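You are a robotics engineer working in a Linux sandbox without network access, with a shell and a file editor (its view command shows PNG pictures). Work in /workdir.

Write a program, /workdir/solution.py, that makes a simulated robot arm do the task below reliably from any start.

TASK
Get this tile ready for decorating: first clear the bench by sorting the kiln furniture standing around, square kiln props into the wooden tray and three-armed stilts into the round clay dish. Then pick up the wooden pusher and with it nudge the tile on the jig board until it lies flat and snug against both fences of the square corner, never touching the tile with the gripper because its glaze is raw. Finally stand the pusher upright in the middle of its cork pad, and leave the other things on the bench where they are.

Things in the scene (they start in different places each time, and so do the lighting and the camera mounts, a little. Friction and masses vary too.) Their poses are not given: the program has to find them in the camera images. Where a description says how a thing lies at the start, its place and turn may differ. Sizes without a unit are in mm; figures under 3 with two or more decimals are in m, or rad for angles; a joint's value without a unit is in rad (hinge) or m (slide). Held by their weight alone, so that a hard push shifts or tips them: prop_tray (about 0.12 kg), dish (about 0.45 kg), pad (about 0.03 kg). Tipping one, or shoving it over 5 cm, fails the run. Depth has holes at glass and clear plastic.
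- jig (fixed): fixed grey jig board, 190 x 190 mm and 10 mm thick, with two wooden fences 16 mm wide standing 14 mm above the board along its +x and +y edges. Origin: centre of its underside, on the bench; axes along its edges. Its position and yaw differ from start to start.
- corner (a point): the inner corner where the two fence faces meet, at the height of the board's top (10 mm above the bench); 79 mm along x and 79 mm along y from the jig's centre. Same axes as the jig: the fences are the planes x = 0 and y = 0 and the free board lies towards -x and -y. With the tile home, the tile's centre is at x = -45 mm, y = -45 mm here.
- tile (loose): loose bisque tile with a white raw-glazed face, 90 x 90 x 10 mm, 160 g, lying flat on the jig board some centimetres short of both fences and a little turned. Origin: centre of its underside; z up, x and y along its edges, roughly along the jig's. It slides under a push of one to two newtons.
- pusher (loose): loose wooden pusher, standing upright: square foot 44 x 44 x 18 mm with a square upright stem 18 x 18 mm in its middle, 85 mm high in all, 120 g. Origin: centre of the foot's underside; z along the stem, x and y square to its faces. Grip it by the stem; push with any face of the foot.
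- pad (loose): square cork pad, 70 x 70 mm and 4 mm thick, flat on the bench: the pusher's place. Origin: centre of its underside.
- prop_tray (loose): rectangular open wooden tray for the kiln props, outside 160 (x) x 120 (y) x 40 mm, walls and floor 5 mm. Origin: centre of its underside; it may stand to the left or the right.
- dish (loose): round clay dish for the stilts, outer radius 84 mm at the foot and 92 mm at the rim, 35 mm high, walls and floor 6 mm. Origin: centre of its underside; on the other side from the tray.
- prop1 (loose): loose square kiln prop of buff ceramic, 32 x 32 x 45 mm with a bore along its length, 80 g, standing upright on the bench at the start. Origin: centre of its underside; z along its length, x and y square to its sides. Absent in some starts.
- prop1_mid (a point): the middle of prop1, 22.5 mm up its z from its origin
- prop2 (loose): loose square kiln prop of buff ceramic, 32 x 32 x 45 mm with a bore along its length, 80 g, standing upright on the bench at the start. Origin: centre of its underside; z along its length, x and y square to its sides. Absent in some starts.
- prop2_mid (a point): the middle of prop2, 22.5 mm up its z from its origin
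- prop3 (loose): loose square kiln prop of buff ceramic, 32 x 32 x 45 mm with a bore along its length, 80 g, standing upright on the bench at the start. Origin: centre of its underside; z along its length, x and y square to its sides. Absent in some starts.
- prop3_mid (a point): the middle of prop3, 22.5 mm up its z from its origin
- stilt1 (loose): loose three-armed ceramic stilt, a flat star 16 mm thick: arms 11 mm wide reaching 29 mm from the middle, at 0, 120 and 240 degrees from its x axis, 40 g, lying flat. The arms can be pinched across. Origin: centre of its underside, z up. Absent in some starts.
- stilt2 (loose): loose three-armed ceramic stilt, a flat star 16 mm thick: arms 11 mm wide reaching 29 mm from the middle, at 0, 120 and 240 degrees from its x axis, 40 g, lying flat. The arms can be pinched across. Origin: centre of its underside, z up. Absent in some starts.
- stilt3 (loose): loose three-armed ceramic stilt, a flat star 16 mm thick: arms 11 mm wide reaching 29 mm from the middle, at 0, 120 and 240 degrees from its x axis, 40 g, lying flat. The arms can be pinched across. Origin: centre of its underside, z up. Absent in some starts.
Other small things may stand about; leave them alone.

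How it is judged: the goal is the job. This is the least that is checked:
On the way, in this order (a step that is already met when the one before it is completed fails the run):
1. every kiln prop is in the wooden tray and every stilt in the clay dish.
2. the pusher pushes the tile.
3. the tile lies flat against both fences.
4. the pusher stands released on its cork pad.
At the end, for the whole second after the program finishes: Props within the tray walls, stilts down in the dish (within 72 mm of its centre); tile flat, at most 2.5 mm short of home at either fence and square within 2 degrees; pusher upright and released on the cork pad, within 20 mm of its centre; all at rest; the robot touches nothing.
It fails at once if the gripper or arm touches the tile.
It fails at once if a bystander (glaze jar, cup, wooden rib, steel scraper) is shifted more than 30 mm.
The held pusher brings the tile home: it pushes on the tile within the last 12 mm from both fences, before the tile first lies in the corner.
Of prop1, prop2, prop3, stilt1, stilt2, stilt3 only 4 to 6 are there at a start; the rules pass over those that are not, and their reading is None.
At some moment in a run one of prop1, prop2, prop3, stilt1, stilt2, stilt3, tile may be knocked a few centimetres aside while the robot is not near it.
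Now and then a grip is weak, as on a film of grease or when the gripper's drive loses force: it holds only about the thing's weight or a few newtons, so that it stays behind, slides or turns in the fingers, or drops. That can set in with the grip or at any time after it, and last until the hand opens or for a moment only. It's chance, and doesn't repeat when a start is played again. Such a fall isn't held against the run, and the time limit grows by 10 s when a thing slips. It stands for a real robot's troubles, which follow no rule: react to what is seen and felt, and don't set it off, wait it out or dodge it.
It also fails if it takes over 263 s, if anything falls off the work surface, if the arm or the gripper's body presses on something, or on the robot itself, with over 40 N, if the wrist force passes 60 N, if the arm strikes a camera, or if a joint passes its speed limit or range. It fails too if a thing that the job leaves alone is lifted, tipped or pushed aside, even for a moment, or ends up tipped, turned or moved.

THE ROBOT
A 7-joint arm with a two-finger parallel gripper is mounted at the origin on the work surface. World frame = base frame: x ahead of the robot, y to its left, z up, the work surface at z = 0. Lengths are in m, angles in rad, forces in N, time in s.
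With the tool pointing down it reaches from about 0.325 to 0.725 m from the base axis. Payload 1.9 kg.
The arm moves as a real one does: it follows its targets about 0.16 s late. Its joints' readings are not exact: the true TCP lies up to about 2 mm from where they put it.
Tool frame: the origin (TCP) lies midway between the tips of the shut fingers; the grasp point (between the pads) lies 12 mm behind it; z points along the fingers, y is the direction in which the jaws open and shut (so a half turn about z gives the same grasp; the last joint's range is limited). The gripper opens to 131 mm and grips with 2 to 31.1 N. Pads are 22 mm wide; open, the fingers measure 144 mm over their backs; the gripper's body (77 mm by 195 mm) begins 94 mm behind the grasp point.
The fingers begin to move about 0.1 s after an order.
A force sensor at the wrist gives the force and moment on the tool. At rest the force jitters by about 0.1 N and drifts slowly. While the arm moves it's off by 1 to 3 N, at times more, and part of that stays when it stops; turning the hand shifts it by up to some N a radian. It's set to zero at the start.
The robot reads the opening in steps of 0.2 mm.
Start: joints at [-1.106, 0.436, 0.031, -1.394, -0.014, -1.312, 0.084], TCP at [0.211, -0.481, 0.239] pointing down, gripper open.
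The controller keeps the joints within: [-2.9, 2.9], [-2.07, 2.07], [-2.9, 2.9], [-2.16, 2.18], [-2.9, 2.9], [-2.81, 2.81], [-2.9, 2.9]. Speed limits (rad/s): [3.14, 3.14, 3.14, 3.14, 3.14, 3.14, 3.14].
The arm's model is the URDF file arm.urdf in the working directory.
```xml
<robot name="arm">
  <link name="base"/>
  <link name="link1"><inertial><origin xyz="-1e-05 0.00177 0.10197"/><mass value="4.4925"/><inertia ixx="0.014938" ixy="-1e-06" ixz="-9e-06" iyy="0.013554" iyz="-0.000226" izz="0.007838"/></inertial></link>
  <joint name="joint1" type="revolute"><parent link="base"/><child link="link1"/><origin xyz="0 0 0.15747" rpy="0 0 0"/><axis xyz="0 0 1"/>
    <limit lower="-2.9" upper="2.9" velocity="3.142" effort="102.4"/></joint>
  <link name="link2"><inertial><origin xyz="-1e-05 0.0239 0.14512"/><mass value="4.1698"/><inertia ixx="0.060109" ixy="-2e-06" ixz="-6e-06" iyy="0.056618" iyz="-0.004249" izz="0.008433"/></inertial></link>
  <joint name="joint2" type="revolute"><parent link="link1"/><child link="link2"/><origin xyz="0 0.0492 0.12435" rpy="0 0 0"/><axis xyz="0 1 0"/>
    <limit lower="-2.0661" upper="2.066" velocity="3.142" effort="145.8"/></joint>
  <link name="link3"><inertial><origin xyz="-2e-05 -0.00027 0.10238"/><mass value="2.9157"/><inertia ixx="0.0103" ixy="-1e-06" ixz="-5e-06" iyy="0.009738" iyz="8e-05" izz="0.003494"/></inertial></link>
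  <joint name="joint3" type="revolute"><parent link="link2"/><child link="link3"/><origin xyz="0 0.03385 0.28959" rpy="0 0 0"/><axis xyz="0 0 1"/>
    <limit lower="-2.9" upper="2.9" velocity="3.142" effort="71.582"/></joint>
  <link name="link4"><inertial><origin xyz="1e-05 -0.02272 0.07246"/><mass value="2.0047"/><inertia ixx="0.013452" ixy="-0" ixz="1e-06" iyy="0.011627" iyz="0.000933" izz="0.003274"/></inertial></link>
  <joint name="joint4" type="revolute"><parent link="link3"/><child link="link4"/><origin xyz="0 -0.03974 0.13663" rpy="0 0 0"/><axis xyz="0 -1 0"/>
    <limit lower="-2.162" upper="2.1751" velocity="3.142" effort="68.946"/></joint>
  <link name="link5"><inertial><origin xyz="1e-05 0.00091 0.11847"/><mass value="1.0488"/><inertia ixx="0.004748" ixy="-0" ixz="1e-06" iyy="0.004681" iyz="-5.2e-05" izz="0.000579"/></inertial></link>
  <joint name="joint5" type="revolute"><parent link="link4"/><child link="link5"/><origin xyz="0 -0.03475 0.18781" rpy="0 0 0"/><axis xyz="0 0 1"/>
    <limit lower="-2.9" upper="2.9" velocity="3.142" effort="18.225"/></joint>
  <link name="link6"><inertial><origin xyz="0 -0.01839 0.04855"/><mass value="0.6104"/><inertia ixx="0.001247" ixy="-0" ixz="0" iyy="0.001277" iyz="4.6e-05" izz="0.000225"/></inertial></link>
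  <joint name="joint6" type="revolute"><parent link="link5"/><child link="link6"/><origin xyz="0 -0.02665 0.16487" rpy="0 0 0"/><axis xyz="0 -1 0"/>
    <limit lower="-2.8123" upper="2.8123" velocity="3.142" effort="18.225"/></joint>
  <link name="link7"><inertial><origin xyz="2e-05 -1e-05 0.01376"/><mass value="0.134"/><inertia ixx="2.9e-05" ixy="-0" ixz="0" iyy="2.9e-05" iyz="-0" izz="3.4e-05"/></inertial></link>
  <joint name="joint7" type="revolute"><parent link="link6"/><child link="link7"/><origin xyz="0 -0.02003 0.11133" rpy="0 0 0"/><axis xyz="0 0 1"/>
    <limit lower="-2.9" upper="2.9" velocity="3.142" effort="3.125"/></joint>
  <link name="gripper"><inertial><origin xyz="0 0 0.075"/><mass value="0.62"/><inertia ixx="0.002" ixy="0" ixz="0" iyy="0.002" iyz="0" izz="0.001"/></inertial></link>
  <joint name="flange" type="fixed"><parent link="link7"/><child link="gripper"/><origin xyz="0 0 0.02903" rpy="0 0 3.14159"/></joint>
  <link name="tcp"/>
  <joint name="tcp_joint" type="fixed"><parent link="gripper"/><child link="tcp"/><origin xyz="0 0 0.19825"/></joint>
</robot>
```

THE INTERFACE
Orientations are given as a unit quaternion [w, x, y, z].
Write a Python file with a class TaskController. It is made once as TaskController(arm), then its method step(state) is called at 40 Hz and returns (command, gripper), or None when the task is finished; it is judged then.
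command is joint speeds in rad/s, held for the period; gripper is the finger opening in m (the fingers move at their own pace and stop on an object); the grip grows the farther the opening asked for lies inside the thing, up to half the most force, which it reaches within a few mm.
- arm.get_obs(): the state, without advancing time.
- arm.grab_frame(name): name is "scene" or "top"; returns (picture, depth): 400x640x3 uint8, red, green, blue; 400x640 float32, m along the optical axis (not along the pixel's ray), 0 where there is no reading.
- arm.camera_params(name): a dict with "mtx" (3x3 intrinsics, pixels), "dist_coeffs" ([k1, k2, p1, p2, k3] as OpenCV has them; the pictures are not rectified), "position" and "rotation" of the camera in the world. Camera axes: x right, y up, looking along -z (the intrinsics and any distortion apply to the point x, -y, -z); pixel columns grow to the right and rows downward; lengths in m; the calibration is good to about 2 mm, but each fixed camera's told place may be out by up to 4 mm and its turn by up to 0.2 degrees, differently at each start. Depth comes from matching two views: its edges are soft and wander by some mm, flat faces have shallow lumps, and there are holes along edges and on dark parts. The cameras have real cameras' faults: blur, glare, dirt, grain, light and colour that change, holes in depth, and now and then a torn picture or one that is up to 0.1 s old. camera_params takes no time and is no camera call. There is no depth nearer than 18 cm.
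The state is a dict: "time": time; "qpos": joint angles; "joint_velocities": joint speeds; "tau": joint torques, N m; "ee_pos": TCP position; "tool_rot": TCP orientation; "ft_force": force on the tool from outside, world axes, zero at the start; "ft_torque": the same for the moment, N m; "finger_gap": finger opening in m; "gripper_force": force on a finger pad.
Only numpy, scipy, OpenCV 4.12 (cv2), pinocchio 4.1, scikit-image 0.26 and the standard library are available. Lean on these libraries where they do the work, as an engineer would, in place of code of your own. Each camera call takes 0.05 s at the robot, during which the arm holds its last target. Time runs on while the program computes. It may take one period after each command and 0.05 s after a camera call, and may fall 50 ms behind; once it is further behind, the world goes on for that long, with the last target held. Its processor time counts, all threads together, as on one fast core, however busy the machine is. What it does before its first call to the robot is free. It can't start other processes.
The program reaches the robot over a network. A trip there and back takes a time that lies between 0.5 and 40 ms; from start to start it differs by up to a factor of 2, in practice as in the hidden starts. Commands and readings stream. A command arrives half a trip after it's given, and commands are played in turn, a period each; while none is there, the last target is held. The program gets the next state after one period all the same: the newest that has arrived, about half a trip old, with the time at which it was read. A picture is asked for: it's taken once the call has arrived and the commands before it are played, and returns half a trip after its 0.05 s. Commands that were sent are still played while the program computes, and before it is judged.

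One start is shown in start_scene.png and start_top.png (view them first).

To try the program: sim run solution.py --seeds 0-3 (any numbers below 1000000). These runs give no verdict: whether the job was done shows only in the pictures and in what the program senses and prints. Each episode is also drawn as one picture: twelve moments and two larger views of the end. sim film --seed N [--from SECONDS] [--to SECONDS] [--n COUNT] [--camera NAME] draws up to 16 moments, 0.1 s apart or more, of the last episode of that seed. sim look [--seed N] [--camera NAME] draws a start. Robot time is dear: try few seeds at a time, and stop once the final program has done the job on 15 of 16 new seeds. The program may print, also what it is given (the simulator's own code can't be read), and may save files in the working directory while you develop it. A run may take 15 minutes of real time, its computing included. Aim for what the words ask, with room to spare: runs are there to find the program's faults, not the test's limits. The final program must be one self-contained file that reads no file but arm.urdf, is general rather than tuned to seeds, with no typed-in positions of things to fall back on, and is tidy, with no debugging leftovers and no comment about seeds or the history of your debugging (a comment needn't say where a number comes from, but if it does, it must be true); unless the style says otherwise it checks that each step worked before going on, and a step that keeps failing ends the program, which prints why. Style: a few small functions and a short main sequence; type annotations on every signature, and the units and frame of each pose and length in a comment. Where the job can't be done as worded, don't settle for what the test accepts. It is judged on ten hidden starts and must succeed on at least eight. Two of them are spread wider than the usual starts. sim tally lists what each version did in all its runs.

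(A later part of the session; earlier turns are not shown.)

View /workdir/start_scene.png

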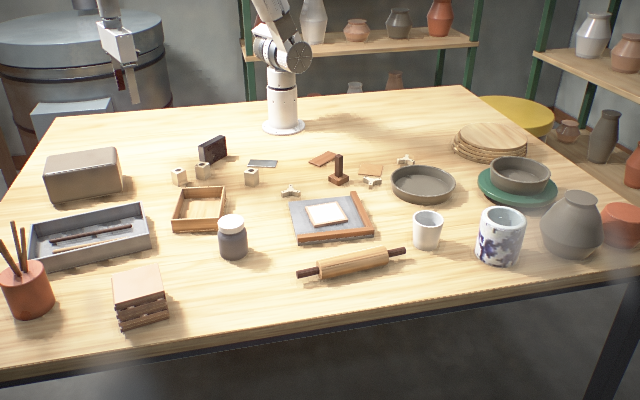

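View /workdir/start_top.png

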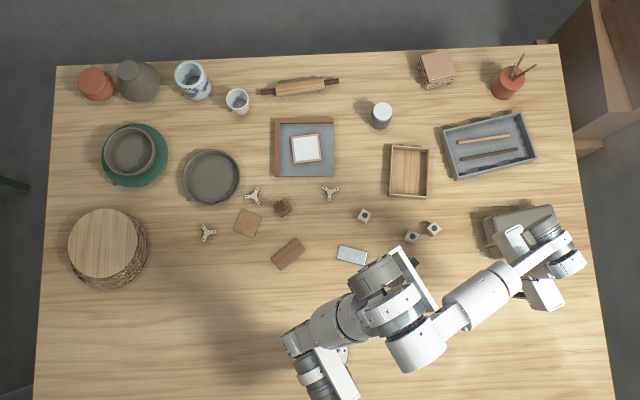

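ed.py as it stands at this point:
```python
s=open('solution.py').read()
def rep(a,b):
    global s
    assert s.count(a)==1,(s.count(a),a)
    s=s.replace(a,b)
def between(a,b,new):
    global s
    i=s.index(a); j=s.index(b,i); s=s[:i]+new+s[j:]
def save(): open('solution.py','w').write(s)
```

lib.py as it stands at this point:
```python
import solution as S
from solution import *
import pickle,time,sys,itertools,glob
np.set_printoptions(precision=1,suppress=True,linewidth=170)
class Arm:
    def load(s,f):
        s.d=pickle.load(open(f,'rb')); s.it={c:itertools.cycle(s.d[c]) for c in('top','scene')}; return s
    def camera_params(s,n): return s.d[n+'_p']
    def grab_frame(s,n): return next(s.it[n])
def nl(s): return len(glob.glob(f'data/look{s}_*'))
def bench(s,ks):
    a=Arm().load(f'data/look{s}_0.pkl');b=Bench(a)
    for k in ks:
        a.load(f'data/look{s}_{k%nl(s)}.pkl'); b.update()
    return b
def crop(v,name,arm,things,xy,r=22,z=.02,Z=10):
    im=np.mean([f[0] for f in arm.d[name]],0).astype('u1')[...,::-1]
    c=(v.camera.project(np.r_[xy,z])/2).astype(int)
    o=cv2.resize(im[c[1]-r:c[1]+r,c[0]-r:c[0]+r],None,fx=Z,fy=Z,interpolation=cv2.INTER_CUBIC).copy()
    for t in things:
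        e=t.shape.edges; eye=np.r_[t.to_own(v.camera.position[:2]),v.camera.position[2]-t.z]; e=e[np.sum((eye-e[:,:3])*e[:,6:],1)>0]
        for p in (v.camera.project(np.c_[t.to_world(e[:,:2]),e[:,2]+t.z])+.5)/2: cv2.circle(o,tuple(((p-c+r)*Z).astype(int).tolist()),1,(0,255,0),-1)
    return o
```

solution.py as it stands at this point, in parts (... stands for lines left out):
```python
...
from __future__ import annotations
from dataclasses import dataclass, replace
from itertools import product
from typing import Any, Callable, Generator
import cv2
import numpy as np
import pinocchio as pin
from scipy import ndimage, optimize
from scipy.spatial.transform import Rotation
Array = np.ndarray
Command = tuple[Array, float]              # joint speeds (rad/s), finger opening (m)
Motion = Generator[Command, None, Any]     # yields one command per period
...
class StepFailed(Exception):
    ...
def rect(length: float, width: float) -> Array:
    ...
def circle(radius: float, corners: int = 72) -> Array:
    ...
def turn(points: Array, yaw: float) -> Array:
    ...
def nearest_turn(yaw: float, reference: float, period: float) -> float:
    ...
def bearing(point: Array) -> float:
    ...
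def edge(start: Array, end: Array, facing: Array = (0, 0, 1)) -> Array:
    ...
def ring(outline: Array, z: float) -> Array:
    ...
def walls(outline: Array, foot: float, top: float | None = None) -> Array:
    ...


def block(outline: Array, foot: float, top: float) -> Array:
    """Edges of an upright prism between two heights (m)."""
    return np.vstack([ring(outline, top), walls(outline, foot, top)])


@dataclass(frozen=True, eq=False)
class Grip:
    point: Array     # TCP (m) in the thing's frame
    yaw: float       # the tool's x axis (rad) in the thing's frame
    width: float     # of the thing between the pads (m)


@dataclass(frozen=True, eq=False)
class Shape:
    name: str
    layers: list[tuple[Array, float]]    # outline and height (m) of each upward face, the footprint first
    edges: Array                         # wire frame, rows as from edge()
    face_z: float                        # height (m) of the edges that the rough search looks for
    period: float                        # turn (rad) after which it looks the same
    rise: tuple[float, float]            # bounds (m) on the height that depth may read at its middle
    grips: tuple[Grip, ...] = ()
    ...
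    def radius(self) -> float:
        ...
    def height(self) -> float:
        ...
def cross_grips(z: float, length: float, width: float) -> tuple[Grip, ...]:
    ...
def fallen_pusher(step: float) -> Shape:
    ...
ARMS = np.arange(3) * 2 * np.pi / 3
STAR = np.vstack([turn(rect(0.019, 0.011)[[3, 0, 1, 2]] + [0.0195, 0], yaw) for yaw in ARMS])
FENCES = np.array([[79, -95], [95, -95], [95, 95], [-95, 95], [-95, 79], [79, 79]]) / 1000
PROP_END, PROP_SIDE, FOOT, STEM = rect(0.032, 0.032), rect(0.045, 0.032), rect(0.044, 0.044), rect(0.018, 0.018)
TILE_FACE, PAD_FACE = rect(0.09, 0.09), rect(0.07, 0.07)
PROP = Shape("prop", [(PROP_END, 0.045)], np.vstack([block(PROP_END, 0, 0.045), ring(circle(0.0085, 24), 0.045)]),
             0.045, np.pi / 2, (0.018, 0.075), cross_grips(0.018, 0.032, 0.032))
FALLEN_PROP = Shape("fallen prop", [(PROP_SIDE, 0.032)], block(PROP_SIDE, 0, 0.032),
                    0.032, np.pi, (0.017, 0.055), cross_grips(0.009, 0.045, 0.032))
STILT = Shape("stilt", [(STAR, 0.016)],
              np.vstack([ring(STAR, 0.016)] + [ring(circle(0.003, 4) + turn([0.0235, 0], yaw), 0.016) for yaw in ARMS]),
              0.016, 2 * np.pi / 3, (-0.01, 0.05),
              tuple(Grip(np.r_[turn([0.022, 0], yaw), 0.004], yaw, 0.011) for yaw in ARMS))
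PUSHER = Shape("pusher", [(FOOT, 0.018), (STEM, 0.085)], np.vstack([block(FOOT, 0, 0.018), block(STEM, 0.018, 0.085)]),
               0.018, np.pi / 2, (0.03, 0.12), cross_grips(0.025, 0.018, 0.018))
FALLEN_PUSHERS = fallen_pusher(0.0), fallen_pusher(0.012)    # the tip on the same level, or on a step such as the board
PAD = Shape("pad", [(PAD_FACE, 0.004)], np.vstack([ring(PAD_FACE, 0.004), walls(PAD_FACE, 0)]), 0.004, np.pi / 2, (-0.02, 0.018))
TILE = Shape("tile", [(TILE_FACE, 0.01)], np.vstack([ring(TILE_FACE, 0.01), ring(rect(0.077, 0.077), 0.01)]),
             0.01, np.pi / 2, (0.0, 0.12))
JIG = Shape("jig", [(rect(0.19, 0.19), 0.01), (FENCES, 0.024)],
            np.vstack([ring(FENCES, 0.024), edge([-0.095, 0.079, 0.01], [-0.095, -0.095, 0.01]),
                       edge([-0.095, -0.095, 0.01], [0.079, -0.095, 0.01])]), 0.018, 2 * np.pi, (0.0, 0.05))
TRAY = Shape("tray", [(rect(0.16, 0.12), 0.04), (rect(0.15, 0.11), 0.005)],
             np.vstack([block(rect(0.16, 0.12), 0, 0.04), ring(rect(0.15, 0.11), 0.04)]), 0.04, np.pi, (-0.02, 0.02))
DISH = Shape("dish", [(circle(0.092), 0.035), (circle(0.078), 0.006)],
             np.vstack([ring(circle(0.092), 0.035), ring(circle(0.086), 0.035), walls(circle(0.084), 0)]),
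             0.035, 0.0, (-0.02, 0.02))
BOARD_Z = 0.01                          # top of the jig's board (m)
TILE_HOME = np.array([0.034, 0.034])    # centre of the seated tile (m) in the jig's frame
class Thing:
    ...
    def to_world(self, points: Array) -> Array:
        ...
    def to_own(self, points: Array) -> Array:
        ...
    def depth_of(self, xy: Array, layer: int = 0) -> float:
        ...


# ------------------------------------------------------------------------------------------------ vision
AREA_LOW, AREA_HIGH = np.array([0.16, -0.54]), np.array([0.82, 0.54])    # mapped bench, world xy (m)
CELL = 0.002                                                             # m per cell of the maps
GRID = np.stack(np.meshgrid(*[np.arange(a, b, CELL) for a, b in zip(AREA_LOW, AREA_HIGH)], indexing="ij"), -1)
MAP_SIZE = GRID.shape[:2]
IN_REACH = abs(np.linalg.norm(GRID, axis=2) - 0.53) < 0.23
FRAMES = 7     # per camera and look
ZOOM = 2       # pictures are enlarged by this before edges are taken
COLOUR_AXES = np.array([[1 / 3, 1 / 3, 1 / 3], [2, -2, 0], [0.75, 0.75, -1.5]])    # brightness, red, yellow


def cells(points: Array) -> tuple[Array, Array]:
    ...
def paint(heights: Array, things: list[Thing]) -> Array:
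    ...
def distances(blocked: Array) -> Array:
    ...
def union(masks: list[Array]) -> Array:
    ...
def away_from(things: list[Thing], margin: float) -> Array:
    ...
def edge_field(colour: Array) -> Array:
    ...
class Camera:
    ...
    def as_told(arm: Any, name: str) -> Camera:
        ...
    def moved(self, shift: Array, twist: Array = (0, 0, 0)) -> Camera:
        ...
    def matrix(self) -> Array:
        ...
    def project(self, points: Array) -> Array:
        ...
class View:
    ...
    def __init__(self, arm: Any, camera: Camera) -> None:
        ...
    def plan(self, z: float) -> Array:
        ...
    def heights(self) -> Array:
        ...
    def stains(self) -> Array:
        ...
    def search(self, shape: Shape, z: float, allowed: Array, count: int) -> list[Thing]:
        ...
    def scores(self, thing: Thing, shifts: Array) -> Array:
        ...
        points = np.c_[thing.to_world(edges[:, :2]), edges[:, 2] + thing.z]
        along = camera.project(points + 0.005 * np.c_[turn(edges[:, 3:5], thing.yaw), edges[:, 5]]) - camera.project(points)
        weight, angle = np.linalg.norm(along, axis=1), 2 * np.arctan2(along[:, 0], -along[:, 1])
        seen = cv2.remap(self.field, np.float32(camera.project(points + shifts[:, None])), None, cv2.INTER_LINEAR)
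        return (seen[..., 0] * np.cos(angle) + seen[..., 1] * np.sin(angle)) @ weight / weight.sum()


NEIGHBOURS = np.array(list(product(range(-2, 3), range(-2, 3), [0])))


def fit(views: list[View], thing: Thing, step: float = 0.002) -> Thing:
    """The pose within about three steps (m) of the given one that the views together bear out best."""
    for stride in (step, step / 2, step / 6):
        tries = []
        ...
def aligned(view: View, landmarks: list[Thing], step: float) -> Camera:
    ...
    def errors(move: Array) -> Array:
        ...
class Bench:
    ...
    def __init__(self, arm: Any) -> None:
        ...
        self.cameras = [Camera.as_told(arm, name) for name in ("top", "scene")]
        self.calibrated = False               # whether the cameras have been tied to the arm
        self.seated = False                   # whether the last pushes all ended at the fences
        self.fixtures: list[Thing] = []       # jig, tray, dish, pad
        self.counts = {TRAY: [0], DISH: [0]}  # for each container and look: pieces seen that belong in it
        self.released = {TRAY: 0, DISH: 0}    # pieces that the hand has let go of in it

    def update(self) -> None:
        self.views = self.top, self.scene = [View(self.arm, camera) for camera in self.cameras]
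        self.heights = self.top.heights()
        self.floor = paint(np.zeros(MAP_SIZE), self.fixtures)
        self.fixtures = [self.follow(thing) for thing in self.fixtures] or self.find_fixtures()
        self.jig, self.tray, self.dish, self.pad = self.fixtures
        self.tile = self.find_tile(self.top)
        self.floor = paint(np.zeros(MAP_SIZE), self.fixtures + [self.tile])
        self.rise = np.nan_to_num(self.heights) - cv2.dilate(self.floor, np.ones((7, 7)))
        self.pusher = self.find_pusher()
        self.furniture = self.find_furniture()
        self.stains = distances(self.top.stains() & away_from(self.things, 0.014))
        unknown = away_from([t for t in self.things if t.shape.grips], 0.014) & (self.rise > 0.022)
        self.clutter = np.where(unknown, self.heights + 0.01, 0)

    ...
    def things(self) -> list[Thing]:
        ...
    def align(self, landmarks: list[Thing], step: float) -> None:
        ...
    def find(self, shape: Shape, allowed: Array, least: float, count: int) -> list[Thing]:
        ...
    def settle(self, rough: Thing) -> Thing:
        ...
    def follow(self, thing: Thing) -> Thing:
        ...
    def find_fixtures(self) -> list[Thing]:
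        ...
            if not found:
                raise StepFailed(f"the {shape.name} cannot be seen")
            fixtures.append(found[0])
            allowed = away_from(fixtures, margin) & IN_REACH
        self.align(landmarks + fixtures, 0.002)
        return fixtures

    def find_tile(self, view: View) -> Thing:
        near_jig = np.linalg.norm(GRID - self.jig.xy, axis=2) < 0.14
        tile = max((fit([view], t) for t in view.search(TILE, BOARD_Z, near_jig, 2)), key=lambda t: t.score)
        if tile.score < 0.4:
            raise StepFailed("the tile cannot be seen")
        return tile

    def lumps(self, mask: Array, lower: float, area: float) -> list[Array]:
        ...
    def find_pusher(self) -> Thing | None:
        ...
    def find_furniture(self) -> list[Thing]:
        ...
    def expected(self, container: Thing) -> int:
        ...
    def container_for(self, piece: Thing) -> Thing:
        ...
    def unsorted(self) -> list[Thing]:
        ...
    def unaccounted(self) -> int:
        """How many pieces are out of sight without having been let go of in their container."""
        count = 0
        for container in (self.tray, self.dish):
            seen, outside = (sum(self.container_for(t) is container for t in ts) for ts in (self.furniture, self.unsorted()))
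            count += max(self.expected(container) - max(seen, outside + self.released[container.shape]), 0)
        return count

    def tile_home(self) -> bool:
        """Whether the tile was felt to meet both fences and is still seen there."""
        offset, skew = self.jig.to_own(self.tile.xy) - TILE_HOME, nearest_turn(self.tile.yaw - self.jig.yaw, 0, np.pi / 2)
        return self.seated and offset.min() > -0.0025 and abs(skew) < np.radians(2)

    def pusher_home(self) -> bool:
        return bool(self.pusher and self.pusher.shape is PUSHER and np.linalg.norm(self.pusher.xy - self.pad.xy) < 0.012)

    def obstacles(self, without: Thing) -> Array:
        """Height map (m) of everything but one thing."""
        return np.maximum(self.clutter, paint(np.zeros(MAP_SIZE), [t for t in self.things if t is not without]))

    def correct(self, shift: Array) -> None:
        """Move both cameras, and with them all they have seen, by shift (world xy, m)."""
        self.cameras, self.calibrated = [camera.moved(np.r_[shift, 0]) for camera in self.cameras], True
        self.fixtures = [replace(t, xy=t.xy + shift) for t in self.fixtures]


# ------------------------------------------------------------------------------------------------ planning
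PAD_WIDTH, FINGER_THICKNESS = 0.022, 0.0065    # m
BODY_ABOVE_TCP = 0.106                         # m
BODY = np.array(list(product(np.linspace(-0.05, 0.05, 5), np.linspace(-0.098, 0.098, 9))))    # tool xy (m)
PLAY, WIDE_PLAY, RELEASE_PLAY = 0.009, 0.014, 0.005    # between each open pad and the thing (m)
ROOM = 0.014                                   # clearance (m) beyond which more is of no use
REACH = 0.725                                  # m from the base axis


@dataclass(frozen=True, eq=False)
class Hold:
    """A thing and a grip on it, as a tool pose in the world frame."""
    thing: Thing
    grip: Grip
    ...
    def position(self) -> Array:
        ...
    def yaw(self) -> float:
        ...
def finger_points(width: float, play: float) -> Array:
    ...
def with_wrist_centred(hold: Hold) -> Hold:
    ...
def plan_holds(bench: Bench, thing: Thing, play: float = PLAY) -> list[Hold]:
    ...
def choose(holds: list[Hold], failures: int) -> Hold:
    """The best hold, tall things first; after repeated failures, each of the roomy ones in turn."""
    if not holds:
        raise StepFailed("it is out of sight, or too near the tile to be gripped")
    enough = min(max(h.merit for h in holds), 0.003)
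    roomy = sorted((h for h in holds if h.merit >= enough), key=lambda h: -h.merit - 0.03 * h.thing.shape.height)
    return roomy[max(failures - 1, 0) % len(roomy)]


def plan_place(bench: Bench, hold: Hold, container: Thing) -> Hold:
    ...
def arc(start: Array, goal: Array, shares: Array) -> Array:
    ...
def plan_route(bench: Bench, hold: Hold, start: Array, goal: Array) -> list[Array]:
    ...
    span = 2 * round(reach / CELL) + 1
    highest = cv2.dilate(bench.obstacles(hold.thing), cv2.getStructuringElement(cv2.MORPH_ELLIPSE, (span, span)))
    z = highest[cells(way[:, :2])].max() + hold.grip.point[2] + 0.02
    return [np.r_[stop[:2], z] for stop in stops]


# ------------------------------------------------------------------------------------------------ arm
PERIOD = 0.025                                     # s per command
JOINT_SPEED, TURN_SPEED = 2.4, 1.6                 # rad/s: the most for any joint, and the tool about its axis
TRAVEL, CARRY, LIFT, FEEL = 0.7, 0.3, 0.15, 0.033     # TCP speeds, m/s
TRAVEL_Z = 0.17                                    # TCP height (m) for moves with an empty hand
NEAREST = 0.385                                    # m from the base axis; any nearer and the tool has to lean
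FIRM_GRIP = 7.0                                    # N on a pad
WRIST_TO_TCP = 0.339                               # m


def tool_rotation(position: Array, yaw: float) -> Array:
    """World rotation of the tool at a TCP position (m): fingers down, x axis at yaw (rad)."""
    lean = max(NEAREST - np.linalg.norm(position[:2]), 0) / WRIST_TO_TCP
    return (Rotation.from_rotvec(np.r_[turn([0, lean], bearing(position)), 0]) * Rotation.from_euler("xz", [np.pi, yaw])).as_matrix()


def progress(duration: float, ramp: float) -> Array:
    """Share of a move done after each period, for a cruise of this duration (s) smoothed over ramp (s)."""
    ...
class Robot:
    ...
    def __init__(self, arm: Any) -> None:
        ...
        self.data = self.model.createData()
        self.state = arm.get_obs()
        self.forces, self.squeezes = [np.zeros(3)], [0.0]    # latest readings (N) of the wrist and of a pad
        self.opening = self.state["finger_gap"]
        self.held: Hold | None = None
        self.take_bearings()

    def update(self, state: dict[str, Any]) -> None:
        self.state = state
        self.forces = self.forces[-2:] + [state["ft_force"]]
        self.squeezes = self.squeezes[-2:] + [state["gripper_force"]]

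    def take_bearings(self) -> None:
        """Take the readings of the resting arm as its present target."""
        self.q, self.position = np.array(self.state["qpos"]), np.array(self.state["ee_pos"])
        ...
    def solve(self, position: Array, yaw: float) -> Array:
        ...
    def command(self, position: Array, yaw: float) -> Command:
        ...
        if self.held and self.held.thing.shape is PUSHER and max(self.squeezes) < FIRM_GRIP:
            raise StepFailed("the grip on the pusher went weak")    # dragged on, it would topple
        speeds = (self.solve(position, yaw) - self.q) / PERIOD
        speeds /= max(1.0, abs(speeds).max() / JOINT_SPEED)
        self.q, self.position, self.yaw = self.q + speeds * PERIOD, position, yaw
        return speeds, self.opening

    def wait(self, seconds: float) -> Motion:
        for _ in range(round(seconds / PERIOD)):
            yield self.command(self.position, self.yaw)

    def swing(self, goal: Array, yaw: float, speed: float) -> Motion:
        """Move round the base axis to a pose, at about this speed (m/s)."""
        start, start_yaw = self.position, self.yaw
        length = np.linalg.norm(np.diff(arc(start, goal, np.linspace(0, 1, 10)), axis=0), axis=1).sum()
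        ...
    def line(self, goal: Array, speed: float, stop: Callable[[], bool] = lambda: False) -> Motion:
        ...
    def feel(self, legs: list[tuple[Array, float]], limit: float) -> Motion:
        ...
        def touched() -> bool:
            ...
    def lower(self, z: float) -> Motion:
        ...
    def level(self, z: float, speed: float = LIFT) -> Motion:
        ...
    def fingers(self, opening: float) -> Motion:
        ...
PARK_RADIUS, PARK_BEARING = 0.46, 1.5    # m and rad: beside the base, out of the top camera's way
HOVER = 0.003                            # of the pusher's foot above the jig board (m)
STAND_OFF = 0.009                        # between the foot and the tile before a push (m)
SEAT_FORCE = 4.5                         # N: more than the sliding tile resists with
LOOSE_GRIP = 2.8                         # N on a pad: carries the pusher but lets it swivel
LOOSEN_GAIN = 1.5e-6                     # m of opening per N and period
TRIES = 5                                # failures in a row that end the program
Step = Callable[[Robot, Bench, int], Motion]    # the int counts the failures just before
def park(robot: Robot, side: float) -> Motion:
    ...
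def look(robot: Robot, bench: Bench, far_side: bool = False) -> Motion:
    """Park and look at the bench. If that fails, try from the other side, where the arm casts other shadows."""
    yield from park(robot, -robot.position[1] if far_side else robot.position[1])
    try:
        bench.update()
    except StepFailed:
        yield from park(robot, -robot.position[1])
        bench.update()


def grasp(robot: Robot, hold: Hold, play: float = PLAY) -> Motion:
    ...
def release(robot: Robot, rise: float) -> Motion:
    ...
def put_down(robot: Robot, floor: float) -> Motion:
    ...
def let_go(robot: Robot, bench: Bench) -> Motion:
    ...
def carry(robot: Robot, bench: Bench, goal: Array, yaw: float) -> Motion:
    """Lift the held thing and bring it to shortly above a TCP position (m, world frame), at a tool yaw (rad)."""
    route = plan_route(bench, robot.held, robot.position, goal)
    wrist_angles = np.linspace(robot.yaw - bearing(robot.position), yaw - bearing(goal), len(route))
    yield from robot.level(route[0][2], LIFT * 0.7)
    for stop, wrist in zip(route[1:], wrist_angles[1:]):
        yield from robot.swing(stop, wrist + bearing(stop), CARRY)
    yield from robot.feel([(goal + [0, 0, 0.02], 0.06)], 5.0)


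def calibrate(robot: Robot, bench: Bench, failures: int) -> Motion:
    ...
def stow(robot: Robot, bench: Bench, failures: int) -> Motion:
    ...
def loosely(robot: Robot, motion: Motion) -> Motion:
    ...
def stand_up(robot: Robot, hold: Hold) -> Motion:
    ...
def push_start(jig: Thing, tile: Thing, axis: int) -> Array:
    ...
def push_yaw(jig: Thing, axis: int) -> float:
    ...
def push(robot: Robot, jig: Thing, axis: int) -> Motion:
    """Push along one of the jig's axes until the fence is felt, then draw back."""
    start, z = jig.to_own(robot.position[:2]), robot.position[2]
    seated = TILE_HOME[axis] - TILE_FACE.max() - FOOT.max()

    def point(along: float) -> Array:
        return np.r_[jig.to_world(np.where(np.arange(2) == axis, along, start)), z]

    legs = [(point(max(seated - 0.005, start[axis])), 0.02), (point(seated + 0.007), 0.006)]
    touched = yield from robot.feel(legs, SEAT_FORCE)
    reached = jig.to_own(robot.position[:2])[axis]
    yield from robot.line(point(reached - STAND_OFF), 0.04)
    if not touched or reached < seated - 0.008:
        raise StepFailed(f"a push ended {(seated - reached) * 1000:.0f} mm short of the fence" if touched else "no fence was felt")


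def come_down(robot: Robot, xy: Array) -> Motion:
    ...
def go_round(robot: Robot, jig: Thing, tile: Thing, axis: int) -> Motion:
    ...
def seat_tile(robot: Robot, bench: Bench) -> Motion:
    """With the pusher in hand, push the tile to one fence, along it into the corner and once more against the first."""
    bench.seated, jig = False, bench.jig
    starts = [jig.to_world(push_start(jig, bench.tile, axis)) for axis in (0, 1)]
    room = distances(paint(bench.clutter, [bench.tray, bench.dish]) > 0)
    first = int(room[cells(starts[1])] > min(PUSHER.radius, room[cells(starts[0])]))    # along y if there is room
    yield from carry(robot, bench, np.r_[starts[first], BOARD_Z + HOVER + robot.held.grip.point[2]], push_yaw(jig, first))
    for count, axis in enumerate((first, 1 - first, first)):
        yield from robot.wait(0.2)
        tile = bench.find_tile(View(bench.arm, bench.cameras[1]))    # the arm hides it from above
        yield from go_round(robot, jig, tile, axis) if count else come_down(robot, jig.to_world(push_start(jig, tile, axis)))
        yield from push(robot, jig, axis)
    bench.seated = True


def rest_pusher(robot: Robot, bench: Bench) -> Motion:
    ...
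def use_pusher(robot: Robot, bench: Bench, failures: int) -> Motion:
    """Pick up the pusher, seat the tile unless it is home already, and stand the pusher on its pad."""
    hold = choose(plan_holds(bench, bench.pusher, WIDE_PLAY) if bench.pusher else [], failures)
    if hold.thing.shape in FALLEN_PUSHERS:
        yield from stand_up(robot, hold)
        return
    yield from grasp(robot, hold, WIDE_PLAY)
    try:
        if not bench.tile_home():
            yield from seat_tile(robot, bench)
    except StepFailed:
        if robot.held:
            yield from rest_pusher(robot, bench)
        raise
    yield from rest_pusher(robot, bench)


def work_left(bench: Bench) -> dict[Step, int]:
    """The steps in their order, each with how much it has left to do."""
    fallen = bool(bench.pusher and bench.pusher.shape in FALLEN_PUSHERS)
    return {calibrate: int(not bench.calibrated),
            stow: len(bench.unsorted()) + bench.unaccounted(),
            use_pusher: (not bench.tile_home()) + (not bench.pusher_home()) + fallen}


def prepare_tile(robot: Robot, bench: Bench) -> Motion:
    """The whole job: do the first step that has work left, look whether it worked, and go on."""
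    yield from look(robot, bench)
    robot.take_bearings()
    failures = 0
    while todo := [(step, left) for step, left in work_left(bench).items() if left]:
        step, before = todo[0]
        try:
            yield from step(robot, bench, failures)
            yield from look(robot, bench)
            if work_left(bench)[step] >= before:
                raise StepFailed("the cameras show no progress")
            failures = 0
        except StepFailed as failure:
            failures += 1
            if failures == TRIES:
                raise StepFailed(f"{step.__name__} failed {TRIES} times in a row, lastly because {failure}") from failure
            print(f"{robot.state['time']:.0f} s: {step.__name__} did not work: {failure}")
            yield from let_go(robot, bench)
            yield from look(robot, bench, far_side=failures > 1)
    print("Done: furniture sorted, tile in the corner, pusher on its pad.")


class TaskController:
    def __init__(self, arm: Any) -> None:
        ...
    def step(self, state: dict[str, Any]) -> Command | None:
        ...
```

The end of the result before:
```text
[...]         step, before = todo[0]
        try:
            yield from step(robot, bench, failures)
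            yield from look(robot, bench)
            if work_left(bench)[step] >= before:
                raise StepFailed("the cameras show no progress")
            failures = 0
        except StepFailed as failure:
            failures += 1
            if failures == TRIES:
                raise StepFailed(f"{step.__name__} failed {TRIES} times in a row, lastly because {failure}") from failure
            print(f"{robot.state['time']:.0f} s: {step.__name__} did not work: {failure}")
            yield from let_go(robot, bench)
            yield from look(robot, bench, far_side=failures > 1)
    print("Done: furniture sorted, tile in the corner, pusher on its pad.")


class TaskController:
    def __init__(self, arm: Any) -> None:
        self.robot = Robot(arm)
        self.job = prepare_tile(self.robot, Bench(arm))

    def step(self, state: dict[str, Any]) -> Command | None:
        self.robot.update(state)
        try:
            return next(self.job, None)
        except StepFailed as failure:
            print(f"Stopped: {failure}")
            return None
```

```bash
cd /workdir; python - <<'E'
from ed import *
rep('''    yield from robot.level(route[0][2], LIFT * 0.7)
    for stop, wrist in zip(route[1:], wrist_angles[1:]):
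        yield from robot.swing(stop, wrist + bearing(stop), CARRY)
''','''    tall = robot.held.thing.shape is PUSHER
    if tall:    # only once the pads are past the stem's length would they shut if it had stayed behind
        yield from robot.level(robot.position[2] + PUSHER.height - robot.held.grip.point[2] + 0.006, 0.1)
        yield from robot.wait(0.3)
    yield from robot.level(route[0][2], 0.1)
    for stop, wrist in zip(route[1:], wrist_angles[1:]):
        yield from robot.swing(stop, wrist + bearing(stop), CARRY * 0.6 if tall else CARRY)
''')
between("def prepare_tile(","class TaskController",'''def attempt(robot: Robot, bench: Bench, step: Step, failures: int) -> Motion:
    """Do a step and look at the outcome. Returns why it did not work, or None if it did."""
    before = work_left(bench)[step]
    try:
        yield from step(robot, bench, failures)
    except StepFailed as failure:
        yield from let_go(robot, bench)
        yield from look(robot, bench, far_side=failures > 0)
        return str(failure)
    yield from look(robot, bench)
    return None if work_left(bench)[step] < before else "the cameras show no progress"


def report(bench: Bench) -> str:
    """The outcome as the cameras last saw it."""
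    short, skew = bench.tile_error()
    return (f"Done: {bench.expected(bench.tray)} props in the tray, {bench.expected(bench.dish)} stilts in the dish; "
            f"tile {short[0] * 1000:.1f} and {short[1] * 1000:.1f} mm from the fences, {np.degrees(skew):.1f} deg askew; "
            f"pusher {np.linalg.norm(bench.pusher.xy - bench.pad.xy) * 1000:.0f} mm from the pad's centre.")


def prepare_tile(robot: Robot, bench: Bench) -> Motion:
    """The whole job: attempt the first step that has work left until none has."""
    yield from look(robot, bench)
    yield from robot.wait(0.1)
    robot.take_bearings()    # the arm sags at the start and has settled by now
    failures = 0
    while step := next((step for step, left in work_left(bench).items() if left), None):
        trouble = yield from attempt(robot, bench, step, failures)
        failures = failures + 1 if trouble else 0
        if trouble:
            print(f"{robot.state['time']:.0f} s: {step.__name__} did not work: {trouble}")
        if failures == TRIES:
            raise StepFailed(f"{step.__name__} failed {TRIES} times in a row: {trouble}")
    print(report(bench))


''')
between("    def tile_home(","    def obstacles",'''    def tile_error(self) -> tuple[Array, float]:
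        """How far the tile is short of home (m, along the jig's x and y) and how far it is askew (rad)."""
        return TILE_HOME - self.jig.to_own(self.tile.xy), abs(nearest_turn(self.tile.yaw - self.jig.yaw, 0, np.pi / 2))

    def tile_home(self) -> bool:
        """Whether the tile was felt to meet both fences and is still seen there."""
        short, skew = self.tile_error()
        return self.seated and short.max() < 0.0025 and skew < np.radians(2)

    def pusher_home(self) -> bool:
        """Whether the pusher stands upright with its whole foot on the pad."""
        upright = self.pusher is not None and self.pusher.shape is PUSHER
        return upright and np.linalg.norm(self.pusher.xy - self.pad.xy) < 0.012

''')
rep('''    def update(self) -> None:
        self.views''','''    def update(self) -> None:
        """Take new pictures and find everything. The maps made here are in m, on GRID:

        heights: above the bench, by depth; floor: of the fixtures and the tile; rise: heights above the floor nearby;
        stains: distance to the nearest flat bystander; clutter: height of whatever is not a known thing.
        """
        self.views''')
rep('''    def find_tile(self, view: View) -> Thing:
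''','''    def find_tile(self, view: View) -> Thing:
        """The tile on the jig's board, as one view shows it."""
''')
rep('''    def update(self, state: dict[str, Any]) -> None:
''','''    def update(self, state: dict[str, Any]) -> None:
        """Take in the newest readings."""
''')
rep('''    def wait(self, seconds: float) -> Motion:
''','''    def wait(self, seconds: float) -> Motion:
        """Hold the present target."""
''')
rep('''    return (Rotation.from_rotvec(np.r_[turn([0, lean], bearing(position)), 0]) * Rotation.from_euler("xz", [np.pi, yaw])).as_matrix()
''','''    leaning = Rotation.from_rotvec(np.r_[turn([0, lean], bearing(position)), 0])
    return (leaning * Rotation.from_euler("xz", [np.pi, yaw])).as_matrix()
''')
rep('''        yield from go_round(robot, jig, tile, axis) if count else come_down(robot, jig.to_world(push_start(jig, tile, axis)))
''','''        if count == 0:
            yield from come_down(robot, jig.to_world(push_start(jig, tile, axis)))
        else:
            yield from go_round(robot, jig, tile, axis)
''')
rep('''    if not touched or reached < seated - 0.008:
        raise StepFailed(f"a push ended {(seated - reached) * 1000:.0f} mm short of the fence" if touched else "no fence was felt")
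''','''    if not touched:
        raise StepFailed("no fence was felt")
    if reached < seated - 0.008:
        raise StepFailed(f"a push ended {(seated - reached) * 1000:.0f} mm short of the fence")
''')
rep('''    except StepFailed:
        if robot.held:
''','''    except StepFailed:
        if robot.held:    # the pad is the safest place to take a new grip from
''')
rep('''        raise StepFailed("it is out of sight, or''','''        raise StepFailed("the thing to pick up is out of sight, or''')
rep("IN_REACH = abs(np.linalg.norm(GRID, axis=2) - 0.53) < 0.23","IN_REACH = abs(np.linalg.norm(GRID, axis=2) - 0.53) < 0.23               # 0.30 to 0.76 m from the base axis")
rep("list(product(range(-2, 3), range(-2, 3), [0])))","list(product(range(-2, 3), range(-2, 3), [0])))    # level shifts, in strides")
rep('''PAD = Shape("pad", [(PAD_FACE, 0.004)], np.vstack([ring(PAD_FACE, 0.004), walls(PAD_FACE, 0)]), 0.004,''','''PAD = Shape("pad", [(PAD_FACE, 0.004)], np.vstack([ring(PAD_FACE, 0.004), walls(PAD_FACE, 0)]),
            0.004,''')
between("PAD_WIDTH, FINGER","\n\n@dataclass(frozen=True, eq=False)\nclass Hold",'''PAD_WIDTH, FINGER_THICKNESS = 0.022, 0.0065            # m
BODY_ABOVE_TCP = 0.106                                 # m
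PLAY, WIDE_PLAY, RELEASE_PLAY = 0.009, 0.014, 0.005    # between each open pad and the thing (m)
ROOM = 0.014                                           # clearance (m) beyond which more is of no use
REACH = 0.725                                          # m from the base axis
BODY = np.array(list(product(np.linspace(-0.05, 0.05, 5), np.linspace(-0.098, 0.098, 9))))    # its underside, tool xy (m)
''')
between("PERIOD = 0.025","\n\ndef tool_rotation",'''PERIOD = 0.025                                       # s per command
JOINT_SPEED, TURN_SPEED = 2.4, 1.6                   # rad/s: the most for any joint, and the tool about its axis
TRAVEL, CARRY, LIFT, FEEL = 0.7, 0.3, 0.15, 0.033    # TCP speeds, m/s
TRAVEL_Z = 0.17                                      # TCP height (m) for moves with an empty hand
NEAREST = 0.385                                      # m from the base axis; any nearer and the tool has to lean
WRIST_TO_TCP = 0.339                                 # m
FIRM_GRIP = 7.0                                      # N on a pad
''')
save()
E
python -c "import solution"; time sim run solution.py --seeds 200-207
```

```text
seed 200: ran (157.12 s, 15.61 s of it while the program computed)
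  peaks (forces smoothed over 0.04 s; joint_speed as a share of its limit): {'wrist_N': 5.84, 'joint_speed': 0.51}
  printed:
    64 s: stow did not work: the stilt slipped out of the fingers
    Done: 2 props in the tray, 3 stilts in the dish; tile -0.3 and -0.4 mm from the fences, 0.2 deg askew; pusher 2 mm from the pad's centre.
seed 201: ran (131.4 s, 12.93 s of it while the program computed)
  peaks (forces smoothed over 0.04 s; joint_speed as a share of its limit): {'wrist_N': 5.86, 'joint_speed': 0.51}
  printed:
    Done: 3 props in the tray, 1 stilts in the dish; tile -0.8 and -0.7 mm from the fences, 0.3 deg askew; pusher 1 mm from the pad's centre.
seed 202: ran (149.97 s, 14.08 s of it while the program computed)
  peaks (forces smoothed over 0.04 s; joint_speed as a share of its limit): {'wrist_N': 5.93, 'joint_speed': 0.51}
  printed:
    Done: 2 props in the tray, 3 stilts in the dish; tile -0.5 and 0.5 mm from the fences, 0.1 deg askew; pusher 2 mm from the pad's centre.
seed 203: ran (157.85 s, 13.91 s of it while the program computed)
  peaks (forces smoothed over 0.04 s; joint_speed as a share of its limit): {'wrist_N': 6.17, 'joint_speed': 0.52}
  printed:
    Done: 3 props in the tray, 2 stilts in the dish; tile -0.2 and -0.5 mm from the fences, 0.3 deg askew; pusher 1 mm from the pad's centre.
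seed 204: ran (162.45 s, 15.6 s of it while the program computed)
  peaks (forces smoothed over 0.04 s; joint_speed as a share of its limit): {'wrist_N': 5.67, 'joint_speed': 0.52}
  printed:
    47 s: stow did not work: the prop slipped out of the fingers
    113 s: use_pusher did not work: the pusher slipped out of the fingers
    Done: 2 props in the tray, 2 stilts in the dish; tile 1.1 and -0.7 mm from the fences, 0.2 deg askew; pusher 1 mm from the pad's centre.
seed 205: ran (190.87 s, 16.95 s of it while the program computed)
  peaks (forces smoothed over 0.04 s; joint_speed as a share of its limit): {'wrist_N': 5.7, 'joint_speed': 0.51}
  printed:
    22 s: calibrate did not work: the prop is not where the fingers left it
    Done: 3 props in the tray, 3 stilts in the dish; tile 1.4 and -0.1 mm from the fences, 0.4 deg askew; pusher 1 mm from the pad's centre.
seed 206: ran (147.28 s, 13.54 s of it while the program computed)
  peaks (forces smoothed over 0.04 s; joint_speed as a share of its limit): {'wrist_N': 5.49, 'joint_speed': 0.51}
  printed:
    47 s: stow did not work: the prop slipped out of the fingers
    Done: 2 props in the tray, 2 stilts in the dish; tile -0.2 and 0.2 mm from the fences, 0.1 deg askew; pusher 1 mm from the pad's centre.
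seed 207: ran (161.92 s, 23.69 s of it while the program computed)
  peaks (forces smoothed over 0.04 s; joint_speed as a share of its limit): {'wrist_N': 5.93, 'joint_speed': 0.52}
  printed:
    Done: 3 props in the tray, 2 stilts in the dish; tile 0.7 and 0.4 mm from the fences, 0.3 deg askew; pusher 0 mm from the pad's centre.
seed 200 drawn, picture: /workdir/pics/film_57_200.png
seed 201 drawn, picture: /workdir/pics/film_57_201.png
seed 202 drawn, picture: /workdir/pics/film_57_202.png
seed 203 drawn, picture: /workdir/pics/film_57_203.png
seed 204 drawn, picture: /workdir/pics/film_57_204.png
seed 205 drawn, picture: /workdir/pics/film_57_205.png
seed 206 drawn, picture: /workdir/pics/film_57_206.png
seed 207 drawn, picture: /workdir/pics/film_57_207.png
8 run

real	6m30.610s
user	0m0.030s
sys	0m0.000s
```

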